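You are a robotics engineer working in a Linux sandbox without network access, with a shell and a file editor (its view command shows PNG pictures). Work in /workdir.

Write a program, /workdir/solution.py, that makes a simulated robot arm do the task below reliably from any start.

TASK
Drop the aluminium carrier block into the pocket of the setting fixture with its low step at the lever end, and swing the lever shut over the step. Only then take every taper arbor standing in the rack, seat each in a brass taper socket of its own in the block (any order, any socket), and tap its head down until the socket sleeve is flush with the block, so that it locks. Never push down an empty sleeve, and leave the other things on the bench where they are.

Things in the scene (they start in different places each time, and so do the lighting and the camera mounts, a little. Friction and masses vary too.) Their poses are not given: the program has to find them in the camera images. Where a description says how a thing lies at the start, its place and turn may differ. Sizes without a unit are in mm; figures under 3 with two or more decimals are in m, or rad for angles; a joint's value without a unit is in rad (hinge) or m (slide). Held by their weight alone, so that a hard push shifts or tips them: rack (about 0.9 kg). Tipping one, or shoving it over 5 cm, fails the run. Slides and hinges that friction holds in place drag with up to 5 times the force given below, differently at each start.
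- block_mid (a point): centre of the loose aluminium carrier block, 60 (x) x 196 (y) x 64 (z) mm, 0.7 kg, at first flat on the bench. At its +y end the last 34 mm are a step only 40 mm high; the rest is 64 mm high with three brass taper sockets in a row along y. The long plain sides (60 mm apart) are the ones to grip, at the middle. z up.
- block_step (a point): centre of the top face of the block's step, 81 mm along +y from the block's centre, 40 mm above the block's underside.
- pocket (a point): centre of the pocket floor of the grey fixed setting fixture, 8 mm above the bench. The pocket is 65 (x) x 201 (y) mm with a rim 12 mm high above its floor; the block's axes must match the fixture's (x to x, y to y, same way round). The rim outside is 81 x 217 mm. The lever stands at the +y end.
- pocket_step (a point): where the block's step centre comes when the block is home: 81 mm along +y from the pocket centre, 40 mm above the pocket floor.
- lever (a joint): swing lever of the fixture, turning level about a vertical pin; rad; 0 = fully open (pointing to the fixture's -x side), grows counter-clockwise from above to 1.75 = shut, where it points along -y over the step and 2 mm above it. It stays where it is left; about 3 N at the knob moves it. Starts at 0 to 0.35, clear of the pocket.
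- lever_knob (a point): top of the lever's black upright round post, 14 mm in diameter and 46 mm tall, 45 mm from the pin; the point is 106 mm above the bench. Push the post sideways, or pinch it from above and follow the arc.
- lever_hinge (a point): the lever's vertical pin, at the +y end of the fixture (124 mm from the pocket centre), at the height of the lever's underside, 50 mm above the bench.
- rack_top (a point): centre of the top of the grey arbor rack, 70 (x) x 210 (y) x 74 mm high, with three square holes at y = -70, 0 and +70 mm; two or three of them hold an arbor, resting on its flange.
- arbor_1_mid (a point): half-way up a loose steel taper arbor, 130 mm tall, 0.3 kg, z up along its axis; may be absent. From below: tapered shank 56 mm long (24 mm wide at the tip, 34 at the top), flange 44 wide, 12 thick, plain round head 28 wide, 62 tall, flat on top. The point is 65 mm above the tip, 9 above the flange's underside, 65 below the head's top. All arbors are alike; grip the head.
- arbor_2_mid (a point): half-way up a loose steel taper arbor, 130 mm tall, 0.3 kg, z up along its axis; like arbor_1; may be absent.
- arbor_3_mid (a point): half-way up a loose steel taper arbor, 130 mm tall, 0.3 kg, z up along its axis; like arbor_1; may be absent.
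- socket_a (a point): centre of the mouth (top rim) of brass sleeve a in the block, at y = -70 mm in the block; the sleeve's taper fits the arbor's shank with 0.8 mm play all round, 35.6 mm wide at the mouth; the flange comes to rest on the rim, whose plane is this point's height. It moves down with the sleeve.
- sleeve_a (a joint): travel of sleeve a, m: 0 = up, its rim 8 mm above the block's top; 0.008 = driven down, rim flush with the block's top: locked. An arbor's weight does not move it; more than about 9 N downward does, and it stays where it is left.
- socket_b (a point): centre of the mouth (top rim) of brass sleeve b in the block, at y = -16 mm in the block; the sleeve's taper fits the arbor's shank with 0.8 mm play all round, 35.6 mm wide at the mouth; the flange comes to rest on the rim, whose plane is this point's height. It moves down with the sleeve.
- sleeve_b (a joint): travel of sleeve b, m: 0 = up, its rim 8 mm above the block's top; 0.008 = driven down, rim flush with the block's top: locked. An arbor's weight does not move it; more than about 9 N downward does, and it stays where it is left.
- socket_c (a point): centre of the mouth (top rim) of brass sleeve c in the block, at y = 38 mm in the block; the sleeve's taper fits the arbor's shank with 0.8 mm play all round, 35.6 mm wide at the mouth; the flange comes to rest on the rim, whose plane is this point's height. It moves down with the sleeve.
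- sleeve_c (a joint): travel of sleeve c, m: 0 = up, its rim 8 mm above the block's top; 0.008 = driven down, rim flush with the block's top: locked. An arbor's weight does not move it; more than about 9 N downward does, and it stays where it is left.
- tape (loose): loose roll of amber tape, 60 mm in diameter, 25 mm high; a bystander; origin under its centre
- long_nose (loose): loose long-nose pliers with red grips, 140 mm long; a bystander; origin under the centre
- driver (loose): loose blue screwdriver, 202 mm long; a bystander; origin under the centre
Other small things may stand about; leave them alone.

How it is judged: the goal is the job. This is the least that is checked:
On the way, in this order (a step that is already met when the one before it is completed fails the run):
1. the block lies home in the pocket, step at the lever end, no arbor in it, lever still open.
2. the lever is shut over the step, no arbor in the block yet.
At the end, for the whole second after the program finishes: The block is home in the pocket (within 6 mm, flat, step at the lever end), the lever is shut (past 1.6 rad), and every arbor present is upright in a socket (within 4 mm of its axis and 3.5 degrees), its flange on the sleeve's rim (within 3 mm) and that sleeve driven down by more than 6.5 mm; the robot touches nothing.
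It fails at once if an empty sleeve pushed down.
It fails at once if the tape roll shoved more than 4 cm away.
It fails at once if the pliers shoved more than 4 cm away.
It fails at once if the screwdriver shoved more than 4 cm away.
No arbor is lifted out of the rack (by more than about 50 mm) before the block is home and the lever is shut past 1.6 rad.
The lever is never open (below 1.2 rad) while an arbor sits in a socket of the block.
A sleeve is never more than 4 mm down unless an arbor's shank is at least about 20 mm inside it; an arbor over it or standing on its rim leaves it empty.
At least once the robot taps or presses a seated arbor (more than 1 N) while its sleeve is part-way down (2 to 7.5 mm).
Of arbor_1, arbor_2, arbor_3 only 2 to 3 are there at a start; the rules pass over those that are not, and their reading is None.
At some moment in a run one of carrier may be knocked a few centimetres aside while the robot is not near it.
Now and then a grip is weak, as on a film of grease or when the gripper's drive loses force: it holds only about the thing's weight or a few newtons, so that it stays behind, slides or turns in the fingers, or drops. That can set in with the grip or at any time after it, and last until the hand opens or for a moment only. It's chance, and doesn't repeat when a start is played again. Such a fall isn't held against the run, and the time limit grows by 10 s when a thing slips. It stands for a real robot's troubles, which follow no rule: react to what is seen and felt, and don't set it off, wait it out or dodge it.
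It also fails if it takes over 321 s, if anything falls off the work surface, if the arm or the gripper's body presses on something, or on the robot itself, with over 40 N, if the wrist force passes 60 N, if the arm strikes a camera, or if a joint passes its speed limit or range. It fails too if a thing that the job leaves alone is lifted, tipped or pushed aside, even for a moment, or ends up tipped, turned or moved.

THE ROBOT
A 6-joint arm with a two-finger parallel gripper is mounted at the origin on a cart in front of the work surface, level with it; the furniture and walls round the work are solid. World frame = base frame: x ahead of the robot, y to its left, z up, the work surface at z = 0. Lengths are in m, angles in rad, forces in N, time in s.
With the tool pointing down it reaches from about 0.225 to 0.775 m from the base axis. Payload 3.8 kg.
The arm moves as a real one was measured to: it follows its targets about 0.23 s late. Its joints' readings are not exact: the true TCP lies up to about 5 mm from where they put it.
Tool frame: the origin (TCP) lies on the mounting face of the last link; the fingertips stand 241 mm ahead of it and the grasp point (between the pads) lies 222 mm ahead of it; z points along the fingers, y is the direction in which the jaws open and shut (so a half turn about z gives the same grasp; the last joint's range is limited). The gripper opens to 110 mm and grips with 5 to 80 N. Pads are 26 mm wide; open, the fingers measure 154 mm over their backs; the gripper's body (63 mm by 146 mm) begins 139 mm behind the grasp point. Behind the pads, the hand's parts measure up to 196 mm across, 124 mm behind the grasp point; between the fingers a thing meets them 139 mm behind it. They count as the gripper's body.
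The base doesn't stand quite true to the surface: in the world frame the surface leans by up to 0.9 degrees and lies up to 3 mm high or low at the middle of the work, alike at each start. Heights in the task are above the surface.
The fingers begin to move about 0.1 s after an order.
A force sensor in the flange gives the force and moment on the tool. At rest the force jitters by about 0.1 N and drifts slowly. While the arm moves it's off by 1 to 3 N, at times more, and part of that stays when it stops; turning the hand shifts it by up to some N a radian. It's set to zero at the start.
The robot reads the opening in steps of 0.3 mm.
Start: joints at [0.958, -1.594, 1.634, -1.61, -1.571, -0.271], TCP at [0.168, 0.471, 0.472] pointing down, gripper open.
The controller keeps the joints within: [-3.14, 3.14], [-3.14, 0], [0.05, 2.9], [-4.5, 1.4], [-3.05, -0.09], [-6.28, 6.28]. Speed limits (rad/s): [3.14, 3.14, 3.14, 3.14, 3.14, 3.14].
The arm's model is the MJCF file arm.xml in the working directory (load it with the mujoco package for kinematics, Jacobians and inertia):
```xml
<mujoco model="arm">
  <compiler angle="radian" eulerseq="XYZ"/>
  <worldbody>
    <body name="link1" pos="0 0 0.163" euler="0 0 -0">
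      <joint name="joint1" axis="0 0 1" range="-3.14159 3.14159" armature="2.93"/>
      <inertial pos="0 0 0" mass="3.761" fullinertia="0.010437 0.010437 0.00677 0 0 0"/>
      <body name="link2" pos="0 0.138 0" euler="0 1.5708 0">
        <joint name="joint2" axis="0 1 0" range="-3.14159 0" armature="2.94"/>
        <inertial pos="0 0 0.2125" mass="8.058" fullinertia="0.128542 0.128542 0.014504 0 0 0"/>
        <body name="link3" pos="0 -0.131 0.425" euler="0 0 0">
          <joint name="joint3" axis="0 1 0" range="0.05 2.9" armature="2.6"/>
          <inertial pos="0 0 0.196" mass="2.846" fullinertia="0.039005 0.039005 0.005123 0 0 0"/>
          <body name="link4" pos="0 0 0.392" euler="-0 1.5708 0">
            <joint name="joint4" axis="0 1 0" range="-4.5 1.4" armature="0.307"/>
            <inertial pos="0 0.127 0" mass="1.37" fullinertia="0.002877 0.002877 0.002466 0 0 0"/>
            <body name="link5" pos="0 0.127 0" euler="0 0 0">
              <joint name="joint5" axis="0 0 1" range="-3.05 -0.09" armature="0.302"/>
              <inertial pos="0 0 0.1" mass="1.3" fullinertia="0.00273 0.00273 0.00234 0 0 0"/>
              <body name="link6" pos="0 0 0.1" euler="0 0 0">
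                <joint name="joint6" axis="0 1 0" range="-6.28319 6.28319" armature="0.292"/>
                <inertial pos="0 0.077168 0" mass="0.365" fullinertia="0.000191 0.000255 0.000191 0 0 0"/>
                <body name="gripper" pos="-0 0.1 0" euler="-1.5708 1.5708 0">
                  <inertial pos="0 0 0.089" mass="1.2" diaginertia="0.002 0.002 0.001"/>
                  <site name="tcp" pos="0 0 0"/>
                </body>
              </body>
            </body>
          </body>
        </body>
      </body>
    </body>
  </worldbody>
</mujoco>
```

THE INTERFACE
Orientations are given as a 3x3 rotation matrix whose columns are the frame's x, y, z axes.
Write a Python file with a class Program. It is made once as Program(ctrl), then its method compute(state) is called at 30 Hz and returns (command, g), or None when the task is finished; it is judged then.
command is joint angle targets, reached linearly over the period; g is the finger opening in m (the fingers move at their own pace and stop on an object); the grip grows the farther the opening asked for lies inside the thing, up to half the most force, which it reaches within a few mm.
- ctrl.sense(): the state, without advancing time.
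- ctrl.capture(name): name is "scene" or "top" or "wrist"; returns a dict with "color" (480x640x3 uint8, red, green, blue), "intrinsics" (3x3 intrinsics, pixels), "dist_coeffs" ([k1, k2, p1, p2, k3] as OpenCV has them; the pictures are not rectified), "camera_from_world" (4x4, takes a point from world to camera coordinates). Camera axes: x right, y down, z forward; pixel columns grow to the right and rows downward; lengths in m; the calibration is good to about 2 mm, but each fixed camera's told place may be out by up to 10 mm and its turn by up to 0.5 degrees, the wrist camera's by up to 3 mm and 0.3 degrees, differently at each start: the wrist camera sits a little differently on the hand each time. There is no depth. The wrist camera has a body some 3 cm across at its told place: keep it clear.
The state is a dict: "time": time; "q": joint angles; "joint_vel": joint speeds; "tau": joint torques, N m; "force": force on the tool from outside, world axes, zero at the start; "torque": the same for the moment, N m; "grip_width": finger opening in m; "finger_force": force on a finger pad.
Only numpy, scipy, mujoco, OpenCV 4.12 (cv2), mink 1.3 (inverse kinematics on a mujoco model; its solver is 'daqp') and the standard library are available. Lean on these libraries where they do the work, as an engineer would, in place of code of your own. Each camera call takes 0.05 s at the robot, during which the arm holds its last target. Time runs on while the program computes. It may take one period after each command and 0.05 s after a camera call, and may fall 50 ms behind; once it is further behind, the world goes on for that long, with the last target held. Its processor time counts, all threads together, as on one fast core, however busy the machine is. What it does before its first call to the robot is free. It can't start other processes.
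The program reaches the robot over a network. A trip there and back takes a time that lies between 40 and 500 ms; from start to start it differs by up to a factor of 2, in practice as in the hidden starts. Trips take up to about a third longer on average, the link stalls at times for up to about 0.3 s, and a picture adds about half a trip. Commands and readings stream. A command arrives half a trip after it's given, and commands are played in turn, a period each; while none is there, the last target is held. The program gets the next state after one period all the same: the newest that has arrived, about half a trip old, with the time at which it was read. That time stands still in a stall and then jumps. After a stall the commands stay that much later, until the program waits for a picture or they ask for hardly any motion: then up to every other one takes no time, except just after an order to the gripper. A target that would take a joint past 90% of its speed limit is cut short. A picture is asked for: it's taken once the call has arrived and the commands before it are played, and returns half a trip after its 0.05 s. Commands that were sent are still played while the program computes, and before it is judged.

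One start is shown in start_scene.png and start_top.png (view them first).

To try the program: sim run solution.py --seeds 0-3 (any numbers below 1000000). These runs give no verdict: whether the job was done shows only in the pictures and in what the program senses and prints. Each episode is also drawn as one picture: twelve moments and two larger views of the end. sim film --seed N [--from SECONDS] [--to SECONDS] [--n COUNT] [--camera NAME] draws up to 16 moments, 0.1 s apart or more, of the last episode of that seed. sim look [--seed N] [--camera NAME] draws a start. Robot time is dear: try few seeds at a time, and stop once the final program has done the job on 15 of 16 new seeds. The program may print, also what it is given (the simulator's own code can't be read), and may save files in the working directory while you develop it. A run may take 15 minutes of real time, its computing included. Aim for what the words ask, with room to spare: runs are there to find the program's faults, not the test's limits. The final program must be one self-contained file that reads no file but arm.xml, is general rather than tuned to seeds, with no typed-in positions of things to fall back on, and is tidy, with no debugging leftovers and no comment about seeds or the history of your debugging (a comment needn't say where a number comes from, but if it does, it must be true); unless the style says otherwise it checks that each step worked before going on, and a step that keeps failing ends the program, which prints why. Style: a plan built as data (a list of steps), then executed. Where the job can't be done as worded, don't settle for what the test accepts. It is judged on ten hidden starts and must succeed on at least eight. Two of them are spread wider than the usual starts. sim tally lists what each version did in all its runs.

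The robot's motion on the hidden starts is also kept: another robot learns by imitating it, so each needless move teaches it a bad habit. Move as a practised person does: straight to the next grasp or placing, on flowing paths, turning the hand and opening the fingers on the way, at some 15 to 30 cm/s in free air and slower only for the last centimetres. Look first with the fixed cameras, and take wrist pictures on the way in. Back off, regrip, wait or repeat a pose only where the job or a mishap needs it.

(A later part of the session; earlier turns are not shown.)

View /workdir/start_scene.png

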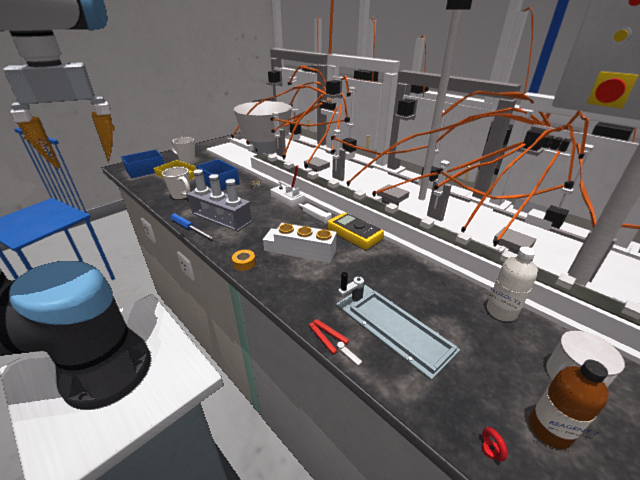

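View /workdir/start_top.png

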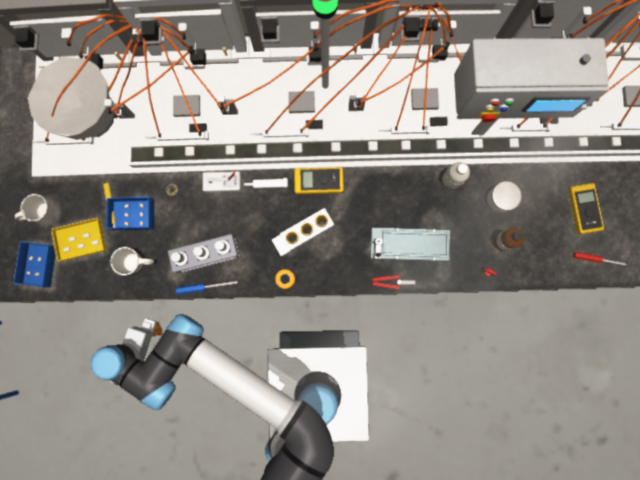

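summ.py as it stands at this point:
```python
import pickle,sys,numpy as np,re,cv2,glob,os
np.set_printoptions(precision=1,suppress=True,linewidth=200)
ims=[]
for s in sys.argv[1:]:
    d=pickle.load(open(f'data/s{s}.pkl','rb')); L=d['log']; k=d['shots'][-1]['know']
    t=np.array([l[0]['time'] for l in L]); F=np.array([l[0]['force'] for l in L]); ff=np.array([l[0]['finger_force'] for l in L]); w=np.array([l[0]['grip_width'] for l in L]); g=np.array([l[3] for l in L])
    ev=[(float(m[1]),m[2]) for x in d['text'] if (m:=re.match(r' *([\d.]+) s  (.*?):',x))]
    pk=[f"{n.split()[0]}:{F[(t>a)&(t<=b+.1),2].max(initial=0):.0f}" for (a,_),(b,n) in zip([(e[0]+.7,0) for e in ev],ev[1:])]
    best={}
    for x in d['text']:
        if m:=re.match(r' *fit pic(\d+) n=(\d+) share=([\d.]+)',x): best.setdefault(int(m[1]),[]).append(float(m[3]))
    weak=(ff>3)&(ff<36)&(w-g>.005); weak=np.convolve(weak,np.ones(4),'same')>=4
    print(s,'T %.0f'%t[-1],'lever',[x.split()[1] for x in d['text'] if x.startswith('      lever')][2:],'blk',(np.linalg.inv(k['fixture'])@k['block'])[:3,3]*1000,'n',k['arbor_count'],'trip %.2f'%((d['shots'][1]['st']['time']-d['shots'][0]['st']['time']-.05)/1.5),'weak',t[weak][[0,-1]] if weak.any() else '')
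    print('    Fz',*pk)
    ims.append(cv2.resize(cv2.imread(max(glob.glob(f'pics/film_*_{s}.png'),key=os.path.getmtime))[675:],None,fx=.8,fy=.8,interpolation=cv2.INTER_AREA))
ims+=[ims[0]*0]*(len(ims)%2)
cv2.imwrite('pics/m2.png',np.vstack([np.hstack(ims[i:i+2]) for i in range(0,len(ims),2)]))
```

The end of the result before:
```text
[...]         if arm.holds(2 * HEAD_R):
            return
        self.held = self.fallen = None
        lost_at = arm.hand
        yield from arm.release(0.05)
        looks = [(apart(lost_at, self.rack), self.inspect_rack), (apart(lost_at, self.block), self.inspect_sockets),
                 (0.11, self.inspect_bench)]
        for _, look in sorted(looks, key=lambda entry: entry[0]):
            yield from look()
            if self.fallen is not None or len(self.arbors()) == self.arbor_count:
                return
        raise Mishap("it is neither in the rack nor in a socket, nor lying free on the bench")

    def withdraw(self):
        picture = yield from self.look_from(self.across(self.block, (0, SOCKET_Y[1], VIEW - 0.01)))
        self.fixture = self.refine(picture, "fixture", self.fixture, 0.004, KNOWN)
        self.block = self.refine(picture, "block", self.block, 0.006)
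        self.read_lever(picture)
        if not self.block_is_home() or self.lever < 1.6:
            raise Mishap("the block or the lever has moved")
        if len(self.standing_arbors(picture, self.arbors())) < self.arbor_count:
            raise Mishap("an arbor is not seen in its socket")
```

```bash
cd /workdir && sim run solution.py --seeds 204-207 2>&1 | grep -v ": done" ; cat > ends.py <<'E'
import sys,glob,cv2,numpy as np,os
ims=[]
for s in sys.argv[1:]:
    f=max(glob.glob(f'pics/film_*_{s}.png'),key=os.path.getmtime)
    im=cv2.imread(f)[675:].copy()
    cv2.putText(im,s,(10,60),0,1,(0,255,255),2)
    ims.append(im)
print(ims[0].shape)
cv2.imwrite('pics/ends.png',np.vstack(ims))
E
python ends.py 200 201 202 203
```

View /workdir/pics/ends.png

```text
seed 204: ran (46.68 s, 0.84 s of it while the program computed)
  peaks (forces smoothed over 0.04 s; joint_speed as a share of its limit): {'wrist_N': 35.86, 'joint_speed': 0.61}
  printed:
seed 205: ran (50.0 s, 0.87 s of it while the program computed)
  peaks (forces smoothed over 0.04 s; joint_speed as a share of its limit): {'wrist_N': 24.06, 'joint_speed': 0.6}
  printed:
seed 206: ran (50.14 s, 1.23 s of it while the program computed)
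  peaks (forces smoothed over 0.04 s; joint_speed as a share of its limit): {'wrist_N': 21.47, 'joint_speed': 0.57}
  printed:
      5.3 s  drop the block into the pocket: it slipped out of the fingers
seed 207: ran (38.04 s, 1.02 s of it while the program computed)
  peaks (forces smoothed over 0.04 s; joint_speed as a share of its limit): {'wrist_N': 24.67, 'joint_speed': 0.55}
  printed:
seed 204 drawn, picture: /workdir/pics/film_41_204.png
seed 205 drawn, picture: /workdir/pics/film_41_205.png
seed 206 drawn, picture: /workdir/pics/film_41_206.png
seed 207 drawn, picture: /workdir/pics/film_41_207.png
4 run
(450, 1200, 3)
```

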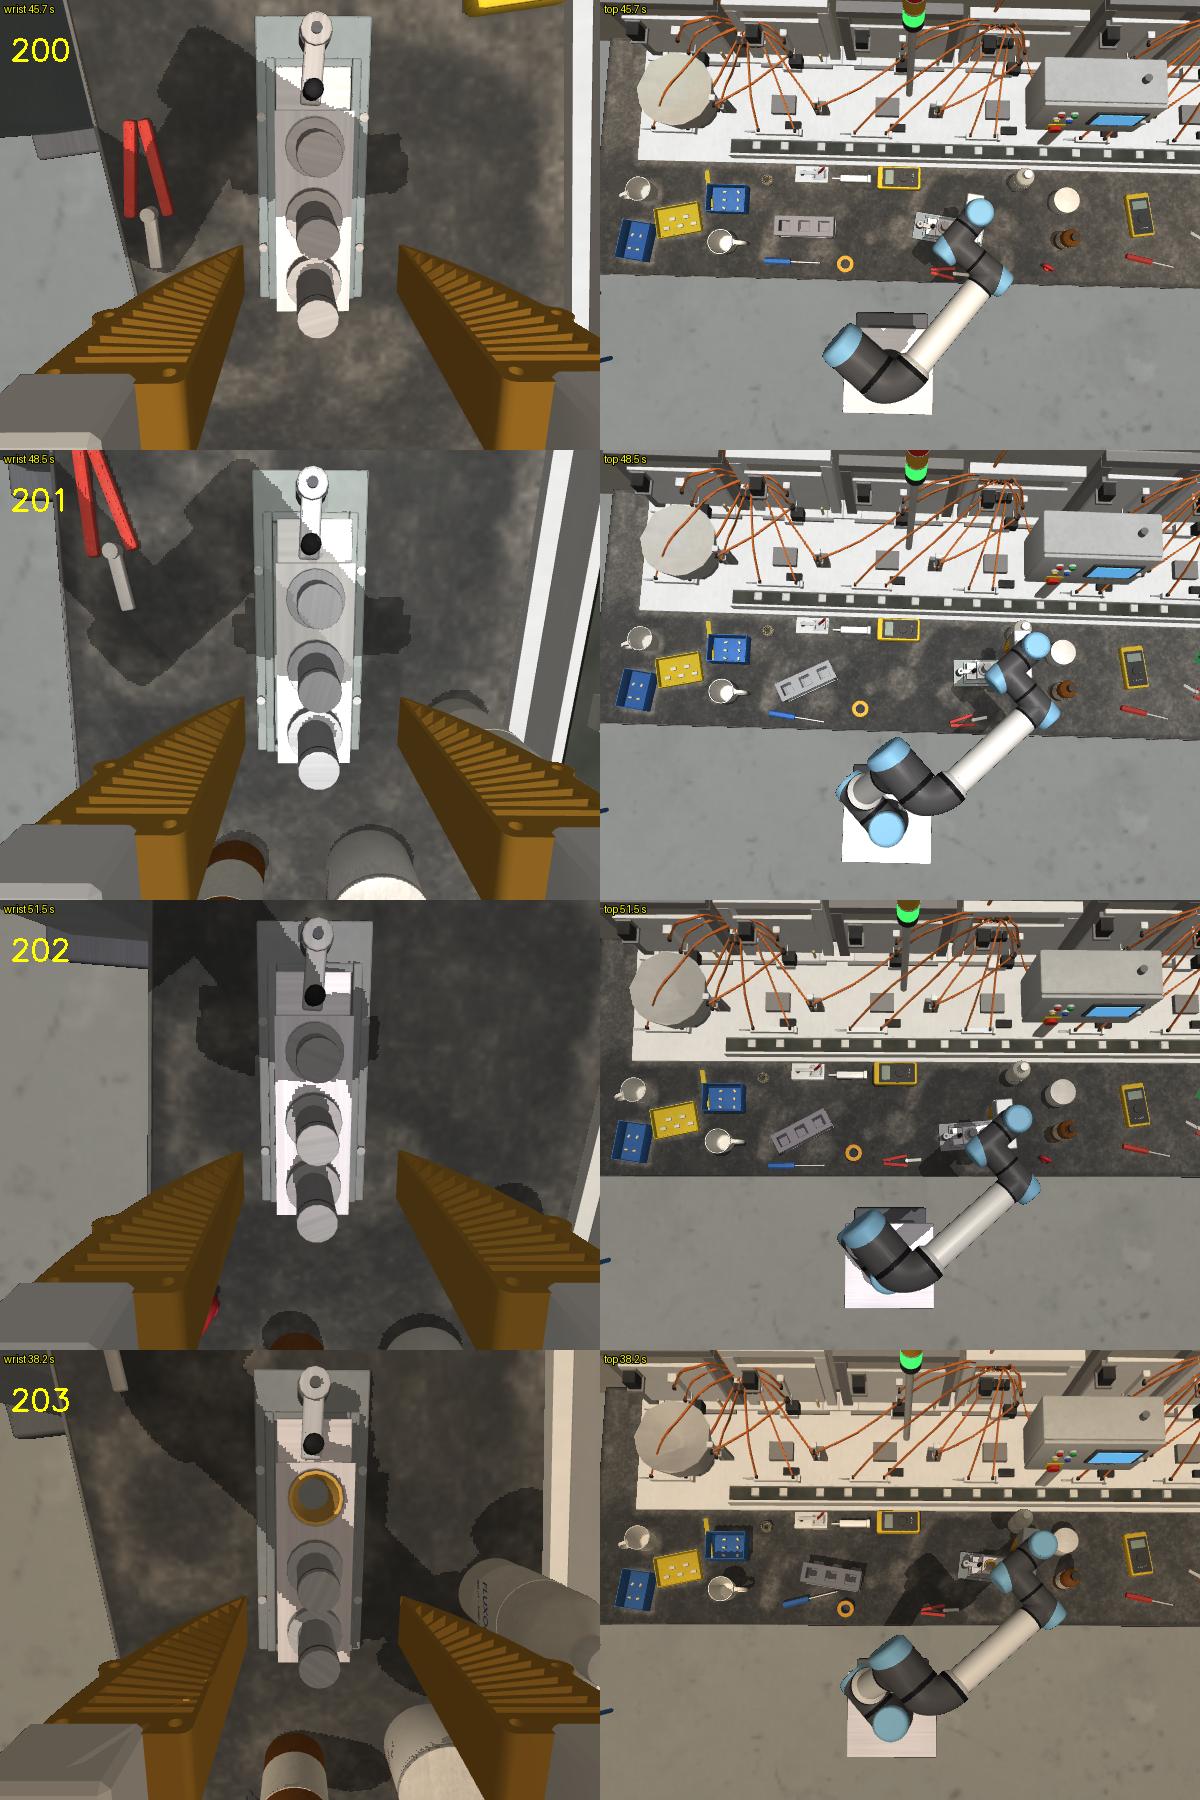

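```bash
cd /workdir && python ends.py 204 205 206 207; sim run solution.py --seeds 208-211 2>&1 | awk '!/: done/ || /withdraw/'
```

View /workdir/pics/ends.png

```text
(450, 1200, 3)
seed 208: ran (48.03 s, 0.92 s of it while the program computed)
  peaks (forces smoothed over 0.04 s; joint_speed as a share of its limit): {'wrist_N': 28.36, 'joint_speed': 0.56}
  printed:
     46.6 s  withdraw and check the job: done
seed 209: ran (48.05 s, 1.03 s of it while the program computed)
  peaks (forces smoothed over 0.04 s; joint_speed as a share of its limit): {'wrist_N': 27.56, 'joint_speed': 0.6}
  printed:
     46.5 s  withdraw and check the job: done
seed 210: ran (46.48 s, 0.87 s of it while the program computed)
  peaks (forces smoothed over 0.04 s; joint_speed as a share of its limit): {'wrist_N': 29.84, 'joint_speed': 0.61}
  printed:
     45.1 s  withdraw and check the job: done
seed 211: ran (39.87 s, 0.7 s of it while the program computed)
  peaks (forces smoothed over 0.04 s; joint_speed as a share of its limit): {'wrist_N': 22.79, 'joint_speed': 0.56}
  printed:
     28.7 s  seat arbor 2: it slipped out of the fingers
     38.5 s  withdraw and check the job: done
seed 208 drawn, picture: /workdir/pics/film_45_208.png
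seed 209 drawn, picture: /workdir/pics/film_45_209.png
seed 210 drawn, picture: /workdir/pics/film_45_210.png
seed 211 drawn, picture: /workdir/pics/film_45_211.png
4 run
```

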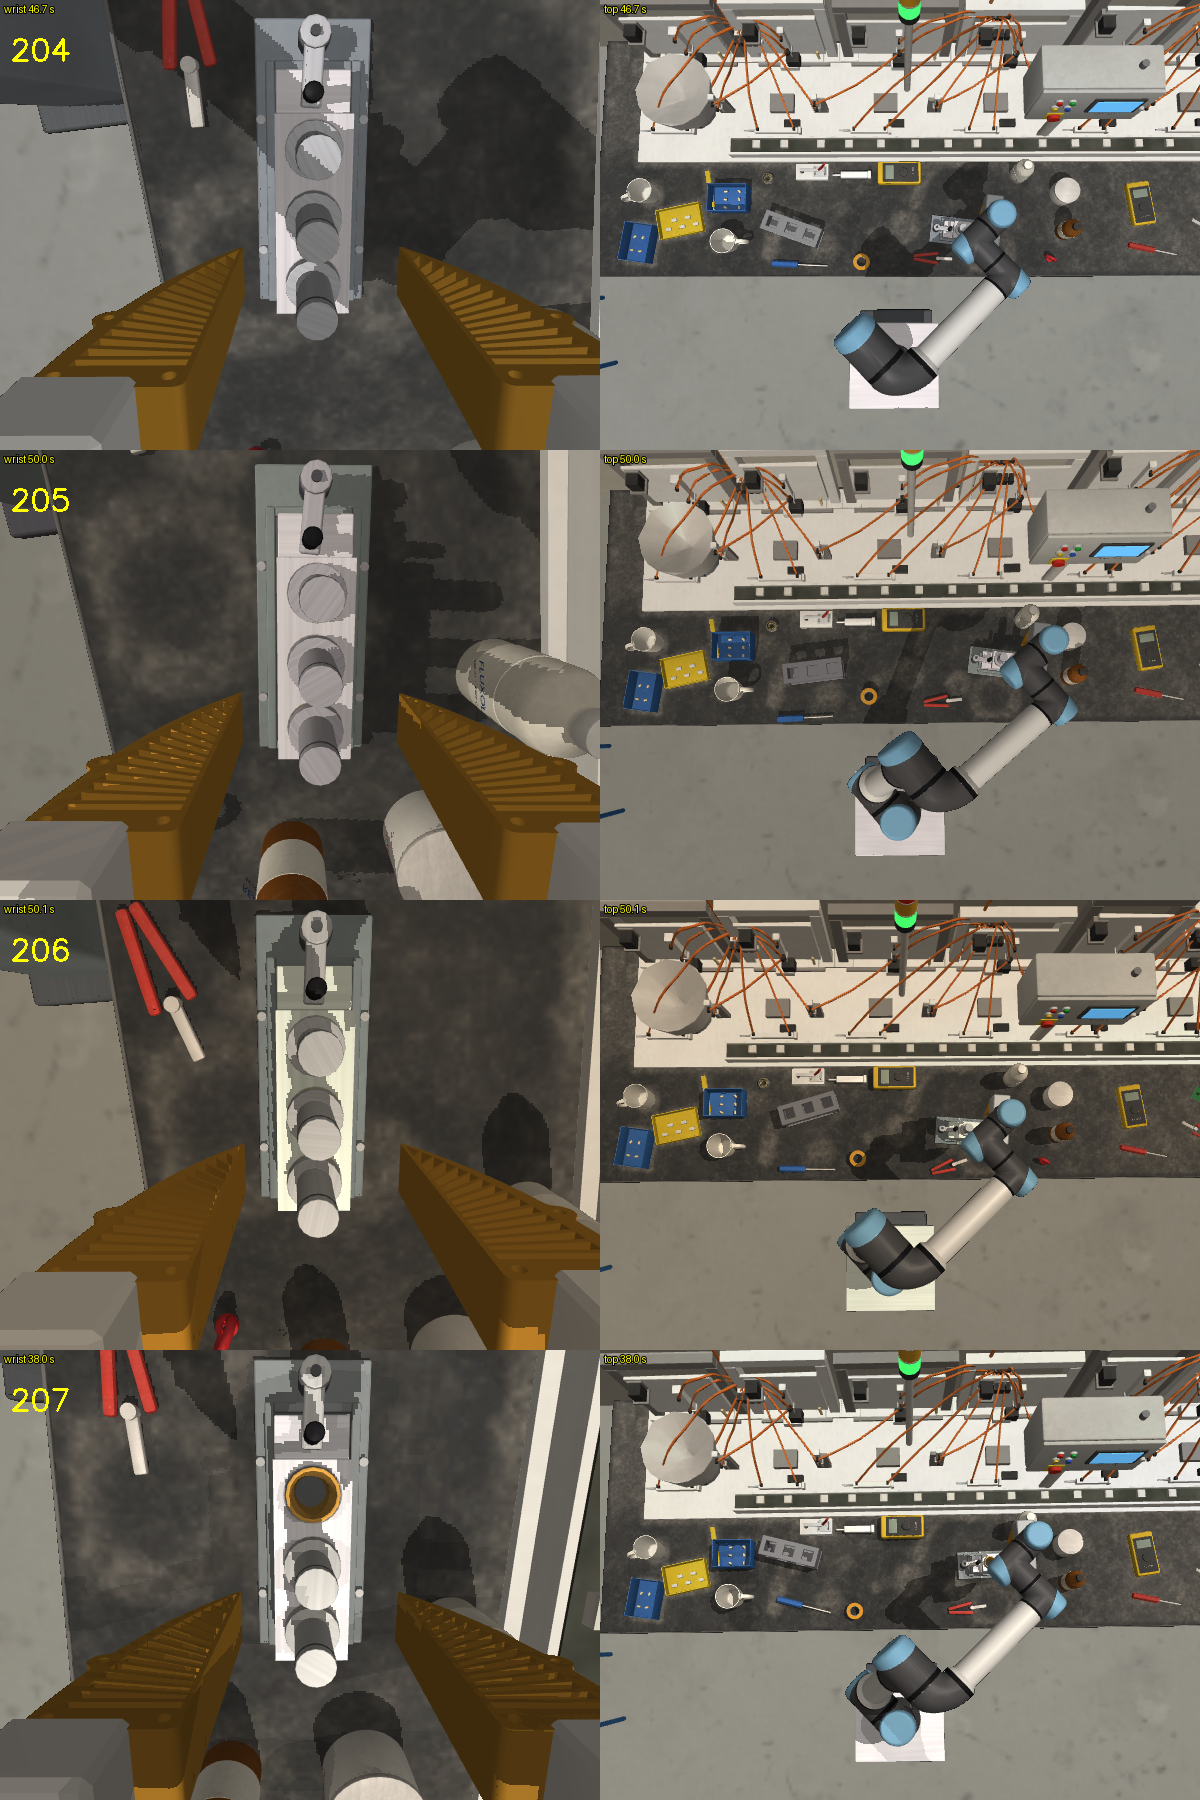

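```bash
cd /workdir && python ends.py 208 209 210 211; sim run solution.py --seeds 212-215 2>&1 | awk '!/: done/ || /withdraw/'; sim film --seed 205 --from 6 --to 14 --n 12 --camera scene
```

View /workdir/pics/ends.png

```text
(450, 1200, 3)
seed 212: ran (34.8 s, 0.59 s of it while the program computed)
  peaks (forces smoothed over 0.04 s; joint_speed as a share of its limit): {'wrist_N': 28.55, 'joint_speed': 0.6}
  printed:
     33.4 s  withdraw and check the job: done
seed 213: ran (42.88 s, 0.68 s of it while the program computed)
  peaks (forces smoothed over 0.04 s; joint_speed as a share of its limit): {'wrist_N': 29.27, 'joint_speed': 0.6}
  printed:
     41.5 s  withdraw and check the job: done
seed 214: ran (47.49 s, 0.71 s of it while the program computed)
  peaks (forces smoothed over 0.04 s; joint_speed as a share of its limit): {'wrist_N': 22.36, 'joint_speed': 0.63}
  printed:
     46.1 s  withdraw and check the job: done
seed 215: ran (45.76 s, 0.8 s of it while the program computed)
  peaks (forces smoothed over 0.04 s; joint_speed as a share of its limit): {'wrist_N': 25.76, 'joint_speed': 0.6}
  printed:
     44.4 s  withdraw and check the job: done
seed 212 drawn, picture: /workdir/pics/film_49_212.png
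seed 213 drawn, picture: /workdir/pics/film_49_213.png
seed 214 drawn, picture: /workdir/pics/film_49_214.png
seed 215 drawn, picture: /workdir/pics/film_49_215.png
4 run
picture: /workdir/pics/part_3_205.png
```

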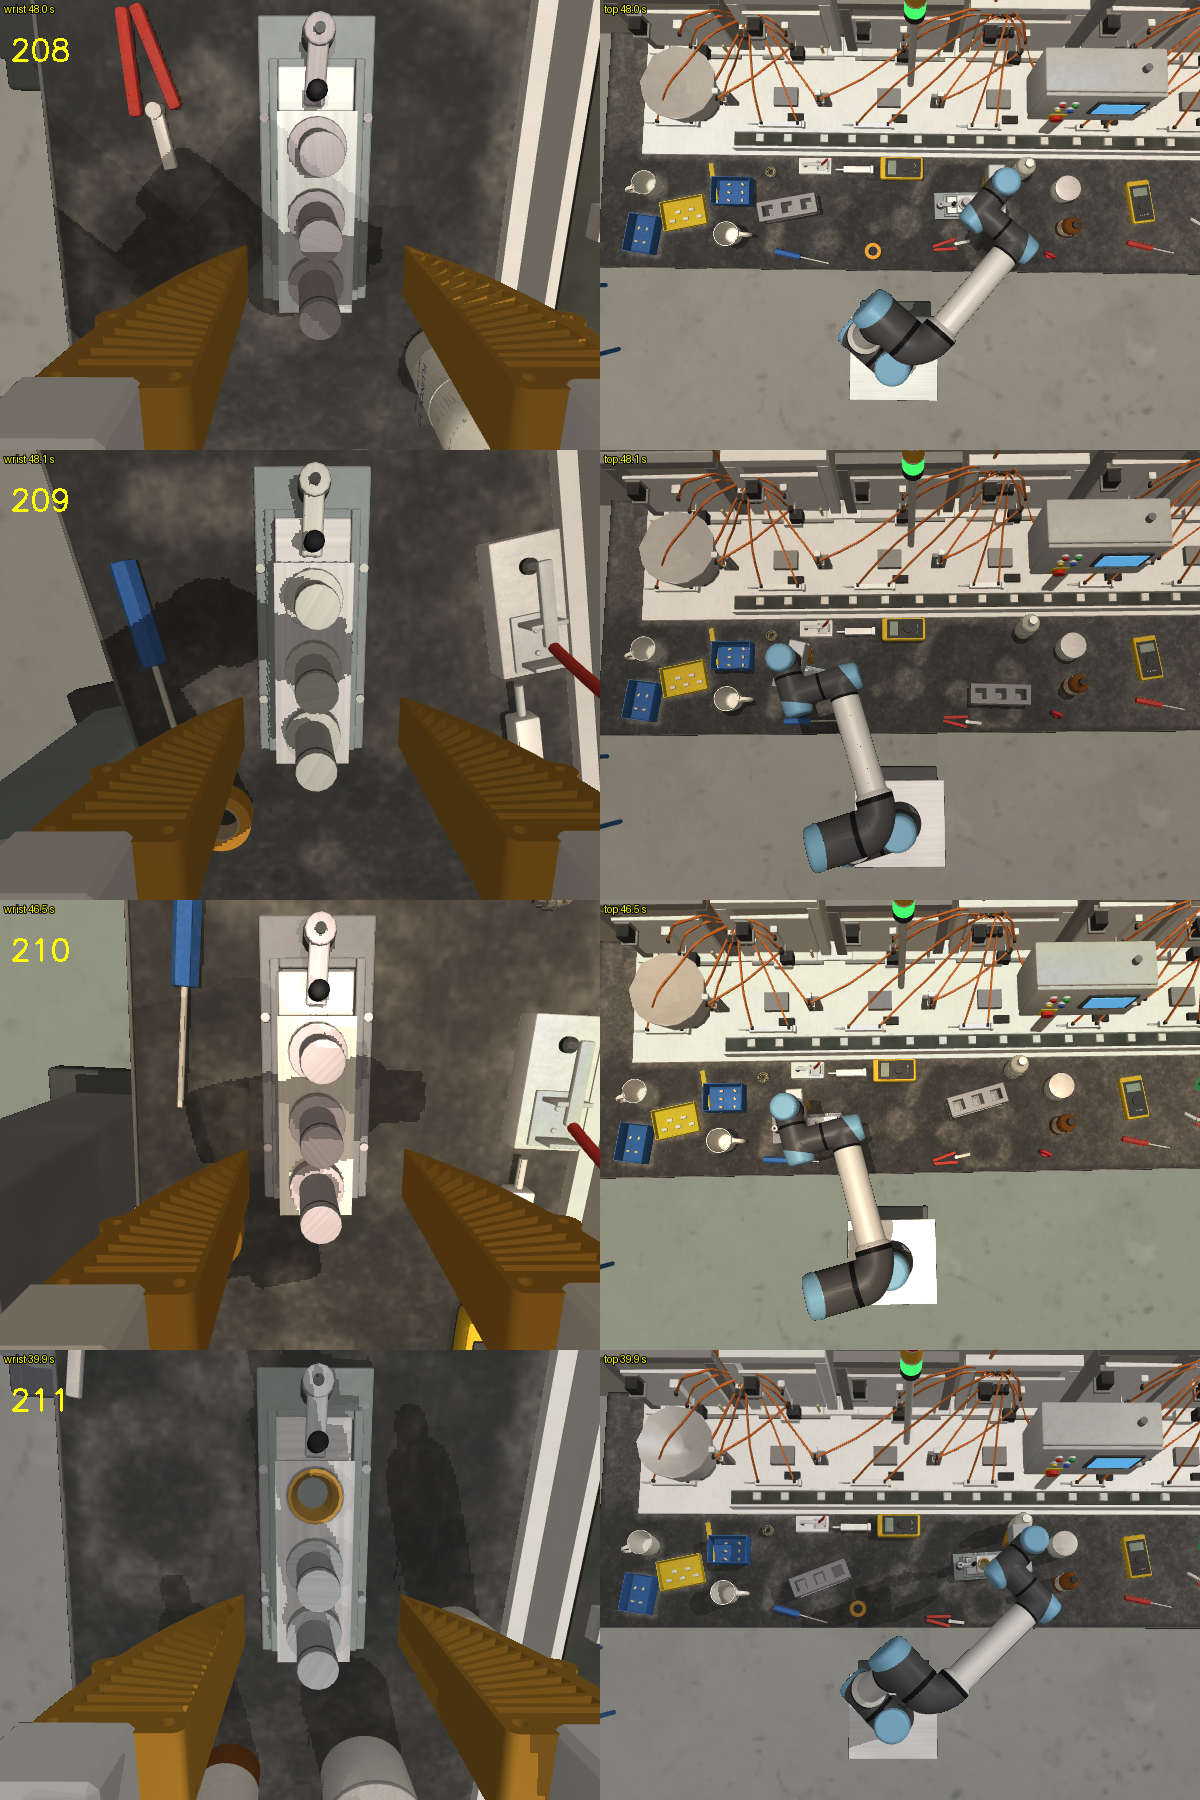

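```bash
cd /workdir && python ends.py 212 213 214 215; sim tally | tail -30; ls pics | grep -i -E "look|start" | head -8
```

View /workdir/pics/ends.png

View /workdir/pics/part_3_205.png

```text
(450, 1200, 3)
version 1, probe0.py: 2 runs, on seeds 0-1; peak wrist force 0 N, highest fall 0 mm, largest shift of a thing to be left alone 0 mm
version 2, probe1.py: 1 runs, on seeds 0; peak wrist force 3 N, highest fall 0 mm, largest shift of a thing to be left alone 0 mm
version 3, dev.py: 1 runs, on seeds 0; peak wrist force 10 N, highest fall 0 mm, largest shift of a thing to be left alone 3 mm
version 4, dev.py: 1 runs, on seeds 0; peak wrist force 49 N, highest fall 2 mm, largest shift of a thing to be left alone 0 mm
version 5, dev.py: 4 runs, on seeds 1-4; peak wrist force 61 N, highest fall 1 mm, largest shift of a thing to be left alone 0 mm
version 6, dev.py: 4 runs, on seeds 1-4; peak wrist force 68 N, highest fall 95 mm, largest shift of a thing to be left alone 1 mm
version 7, dev.py: 4 runs, on seeds 1-4; peak wrist force 25 N, highest fall 71 mm, largest shift of a thing to be left alone 0 mm
version 8, dev.py: 4 runs, on seeds 4-7; peak wrist force 32 N, highest fall 79 mm, largest shift of a thing to be left alone 0 mm
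version 9, dev.py: 8 runs, on seeds 8-15; peak wrist force 46 N, highest fall 2 mm, largest shift of a thing to be left alone 0 mm
version 10, dev.py: 4 runs, on seeds 9-10,12-13; peak wrist force 36 N, highest fall 81 mm, largest shift of a thing to be left alone 30 mm
version 11, solution.py as it stands: 16 runs, on seeds 200-215; peak wrist force 37 N, highest fall 2 mm, largest shift of a thing to be left alone 0 mm
look_1.png
look_10.png
look_11.png
look_12.png
look_13.png
look_14.png
look_15.png
look_16.png
```

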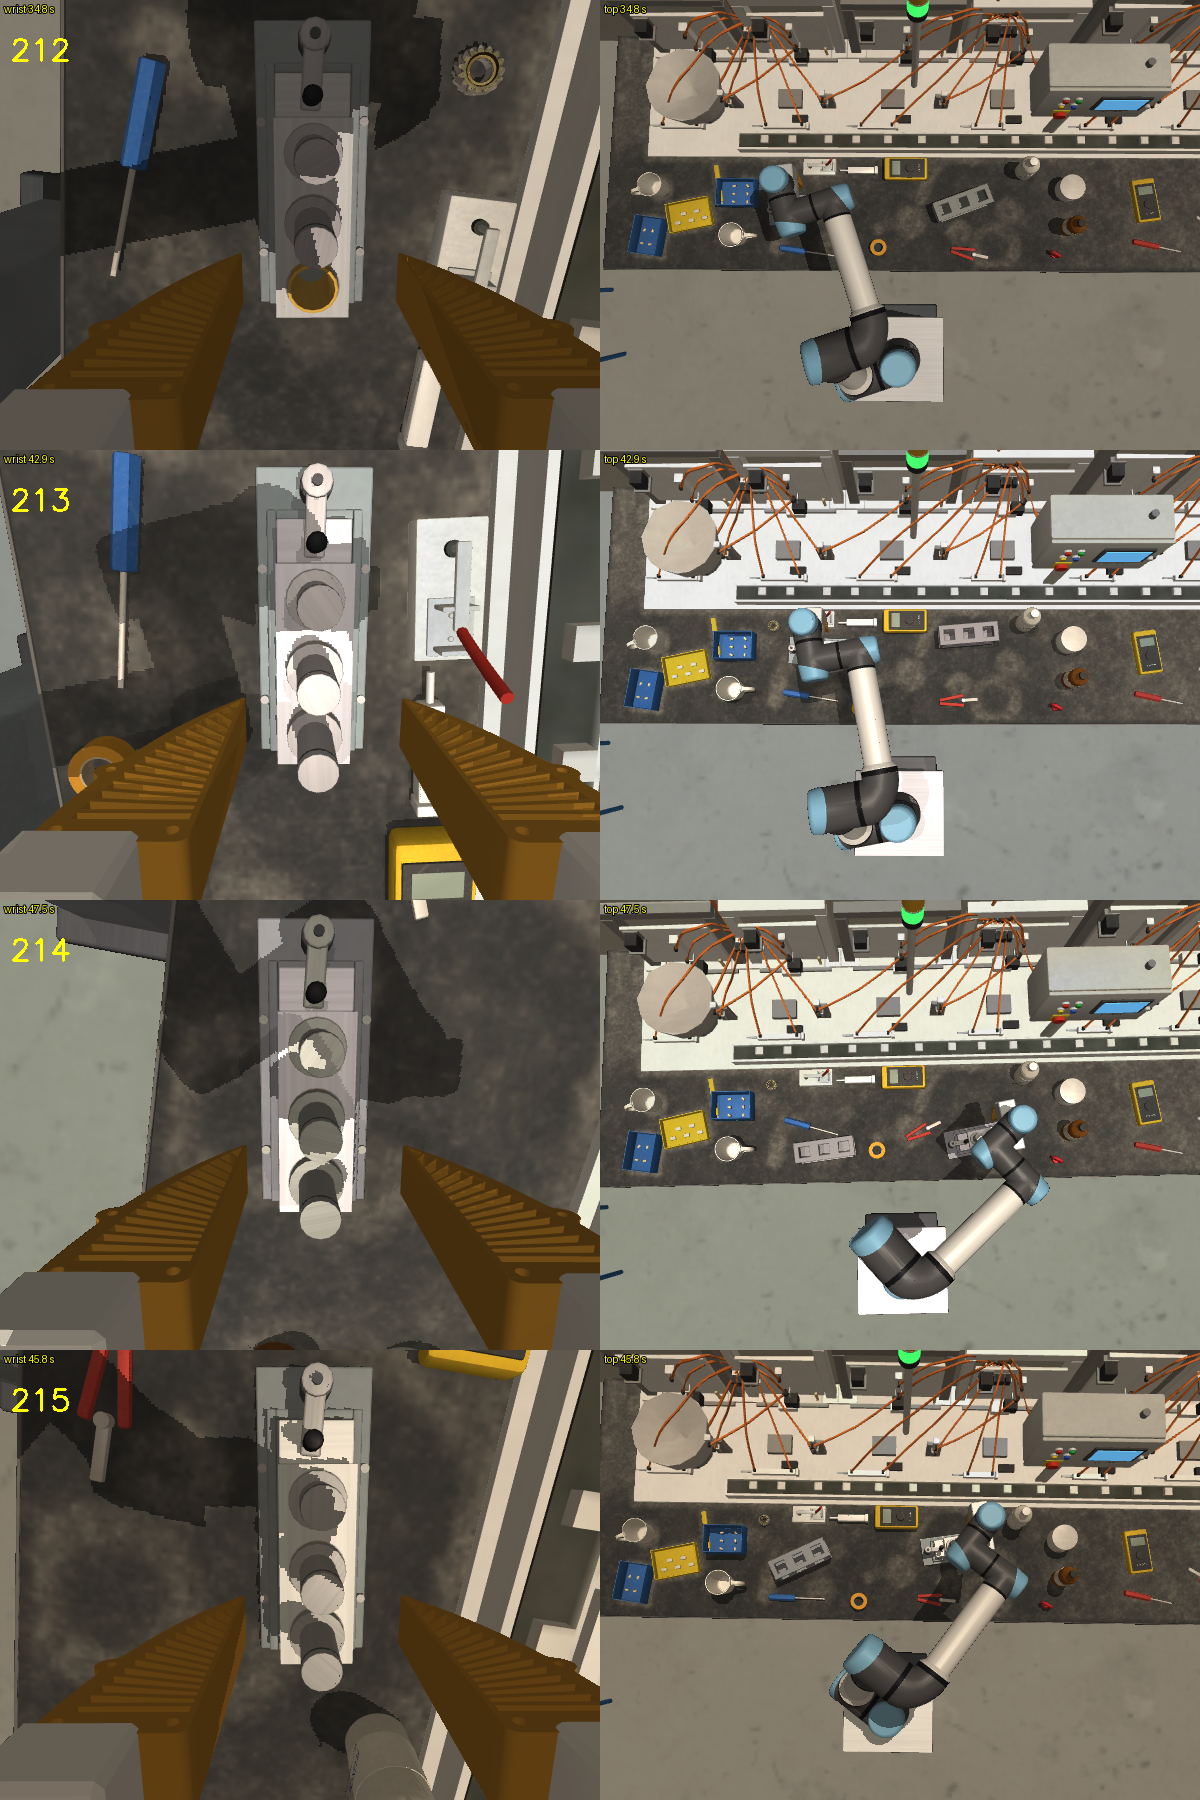

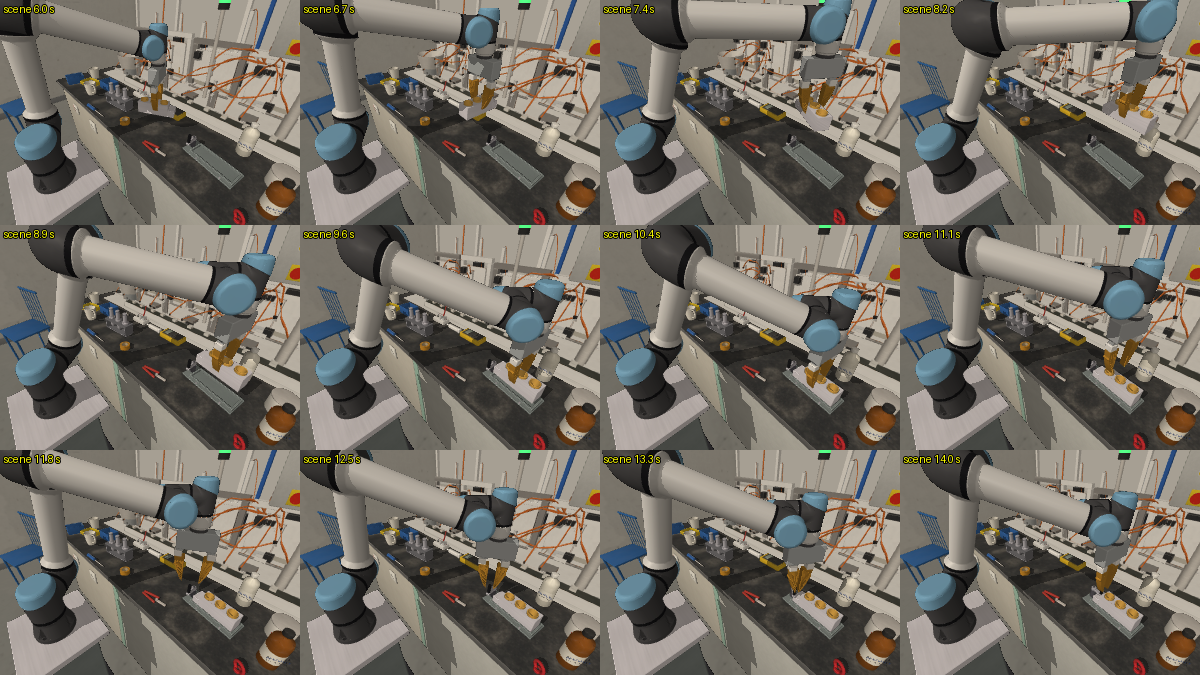

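```bash
cd /workdir && cat inj2.py | head -40; for s in 9 10 12 13; do sim film --seed $s --n 2 --camera top; done; ls -t pics | head -4; python - <<'E'
import glob,os,cv2,numpy as np
ims=[cv2.imread(max(glob.glob(f'pics/part_*_{s}.png'),key=os.path.getmtime)) for s in (9,10,12,13)]
print([i.shape for i in ims])
cv2.imwrite('pics/m3.png',np.vstack(ims))
E
```

View /workdir/pics/m3.png

```text

# drop test: (log hash) -> (step text after which to drop, delay)
_P2 = Program
class Program(_P2):
    t0 = None
    def compute(s, st):
        if any('tap arbor 1 down: done' in t for t in _LOG['text']): s.run = iter(())
        r = super().compute(st)
        key = _hl.md5(_LOG['shots'][0]['camera_from_world'].round(4).tobytes()).hexdigest()[:5]
        what = _DROPS.get(key, _DROPS.get('*'))
        if r and what:
            if s.t0 is None and any(what[0] + ': done' in t for t in _LOG['text']): s.t0 = len(_LOG['log'])
            if s.t0 and 0 < len(_LOG['log']) - s.t0 - what[1] * 30 < 14: r = (r[0], (0.031 if 'arbor' in what[0] else 0.063))
        return r
_DROPS={'4f237': ('grasp arbor 1', 0.75), 'd7542': ('grasp arbor 1', 1.3), 'a23a6': ('grasp arbor 1', 1.2), '769e5': ('grasp arbor 1', 2.7)}
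picture: /workdir/pics/part_4_9.png
picture: /workdir/pics/part_5_10.png
picture: /workdir/pics/part_6_12.png
picture: /workdir/pics/part_7_13.png
part_7_13.png
part_6_12.png
part_5_10.png
part_4_9.png
[(450, 1200, 3), (450, 1200, 3), (450, 1200, 3), (450, 1200, 3)]
```

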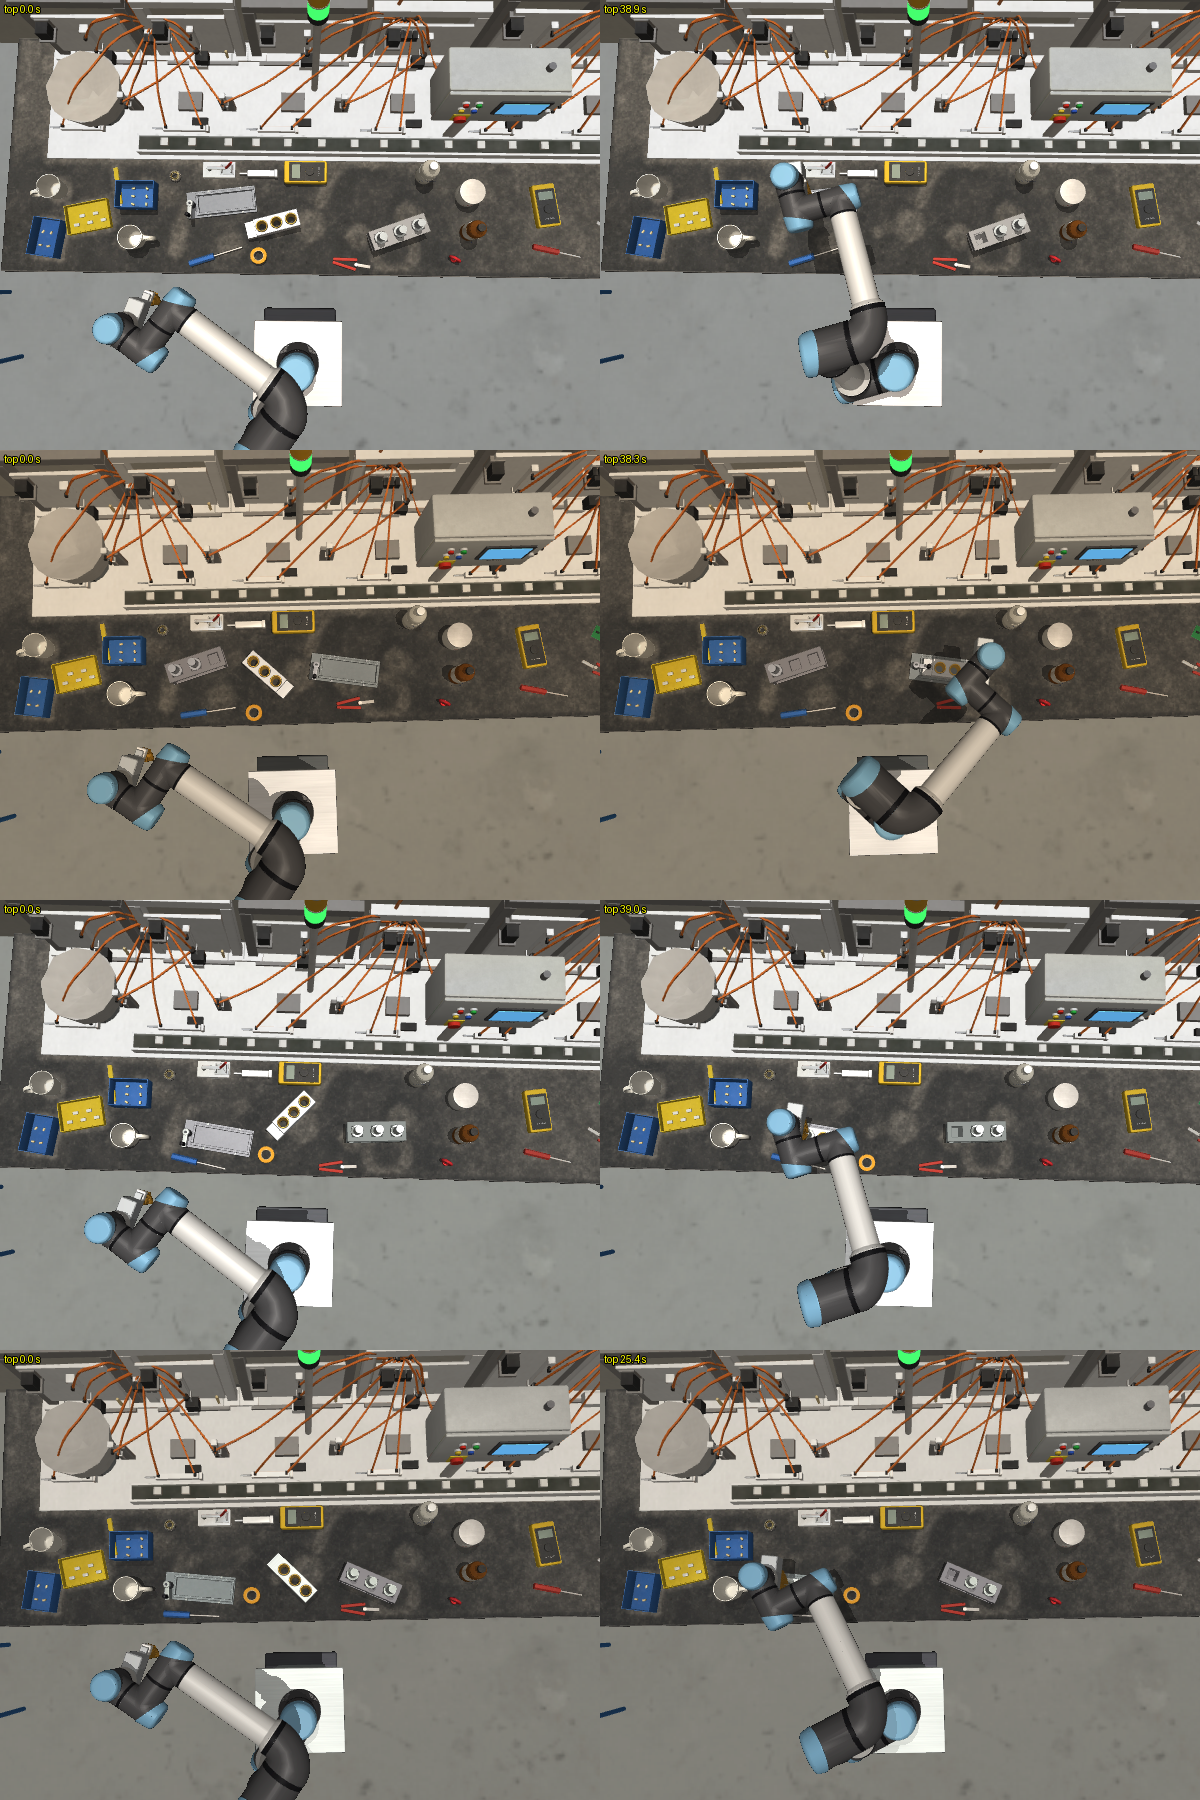

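```bash
cd /workdir && sim film --seed 12 --from 17 --to 33 --n 16 --camera scene && cp $(ls -t pics/part_*_12.png | head -1) pics/m3.png
```

View /workdir/pics/m3.png

```text
picture: /workdir/pics/part_8_12.png
```

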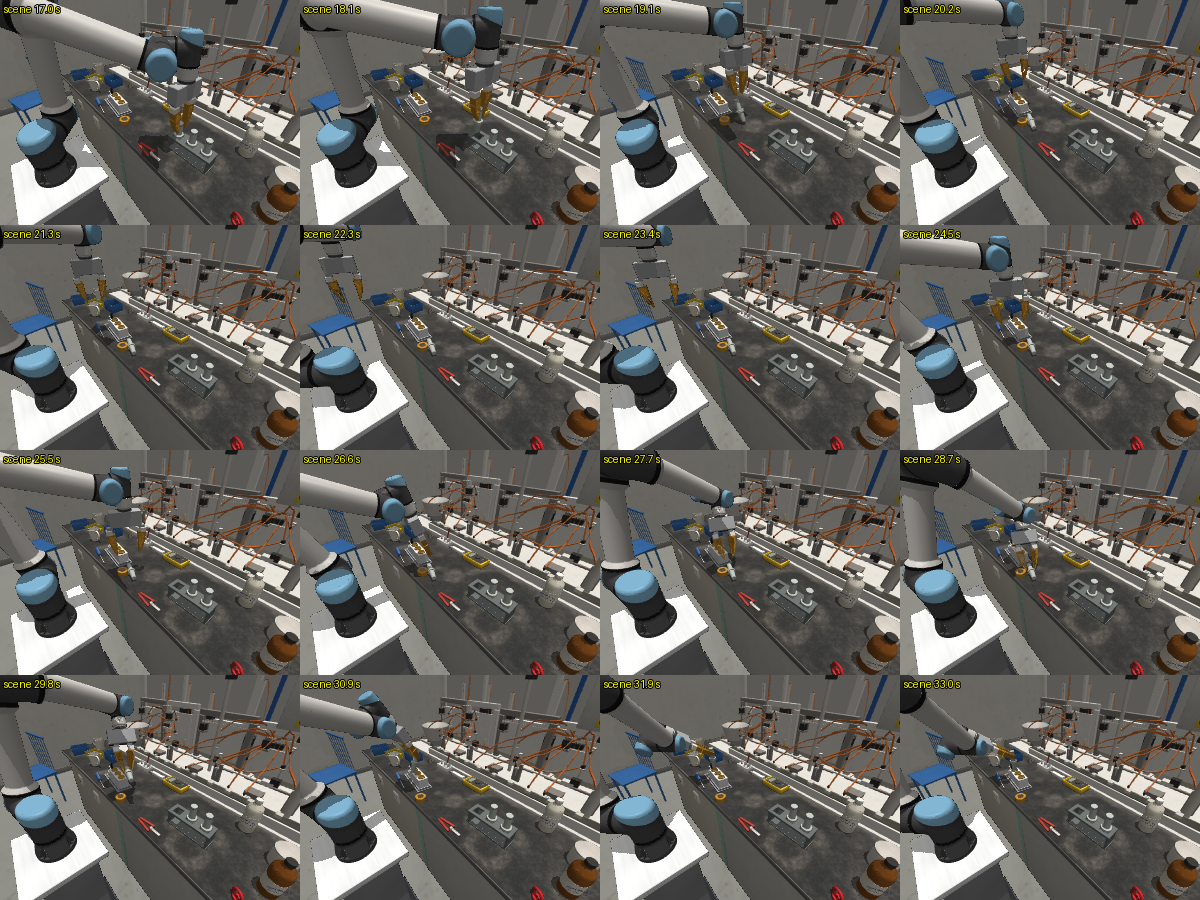

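```bash
cd /workdir && for r in "17 23" "23 33"; do set -- $r; sim film --seed 12 --from $1 --to $2 --n 2 --camera scene; python - <<'E'
import glob,os,cv2,numpy as np
im=cv2.imread(max(glob.glob('pics/part_*_12.png'),key=os.path.getmtime)).astype(int)
for k in (0,1):
    c=im[226:256,600*k+225:600*k+265]
    m=(c[...,2]>110)&(c[...,2]>c[...,0]*2)
    print(np.argwhere(m).mean(0).round(1),m.sum())
E
done; grep -n -i -E "seed|debug|open\(|pickle" solution.py; sim tally | tail -1
```

```text
picture: /workdir/pics/part_9_12.png
[11.3 23.7] 139
[13.6 19.6] 143
picture: /workdir/pics/part_10_12.png
[13.6 19.6] 143
[16.2 15.4] 150
version 11, solution.py as it stands: 16 runs, on seeds 200-215; peak wrist force 37 N, highest fall 2 mm, largest shift of a thing to be left alone 0 mm
```

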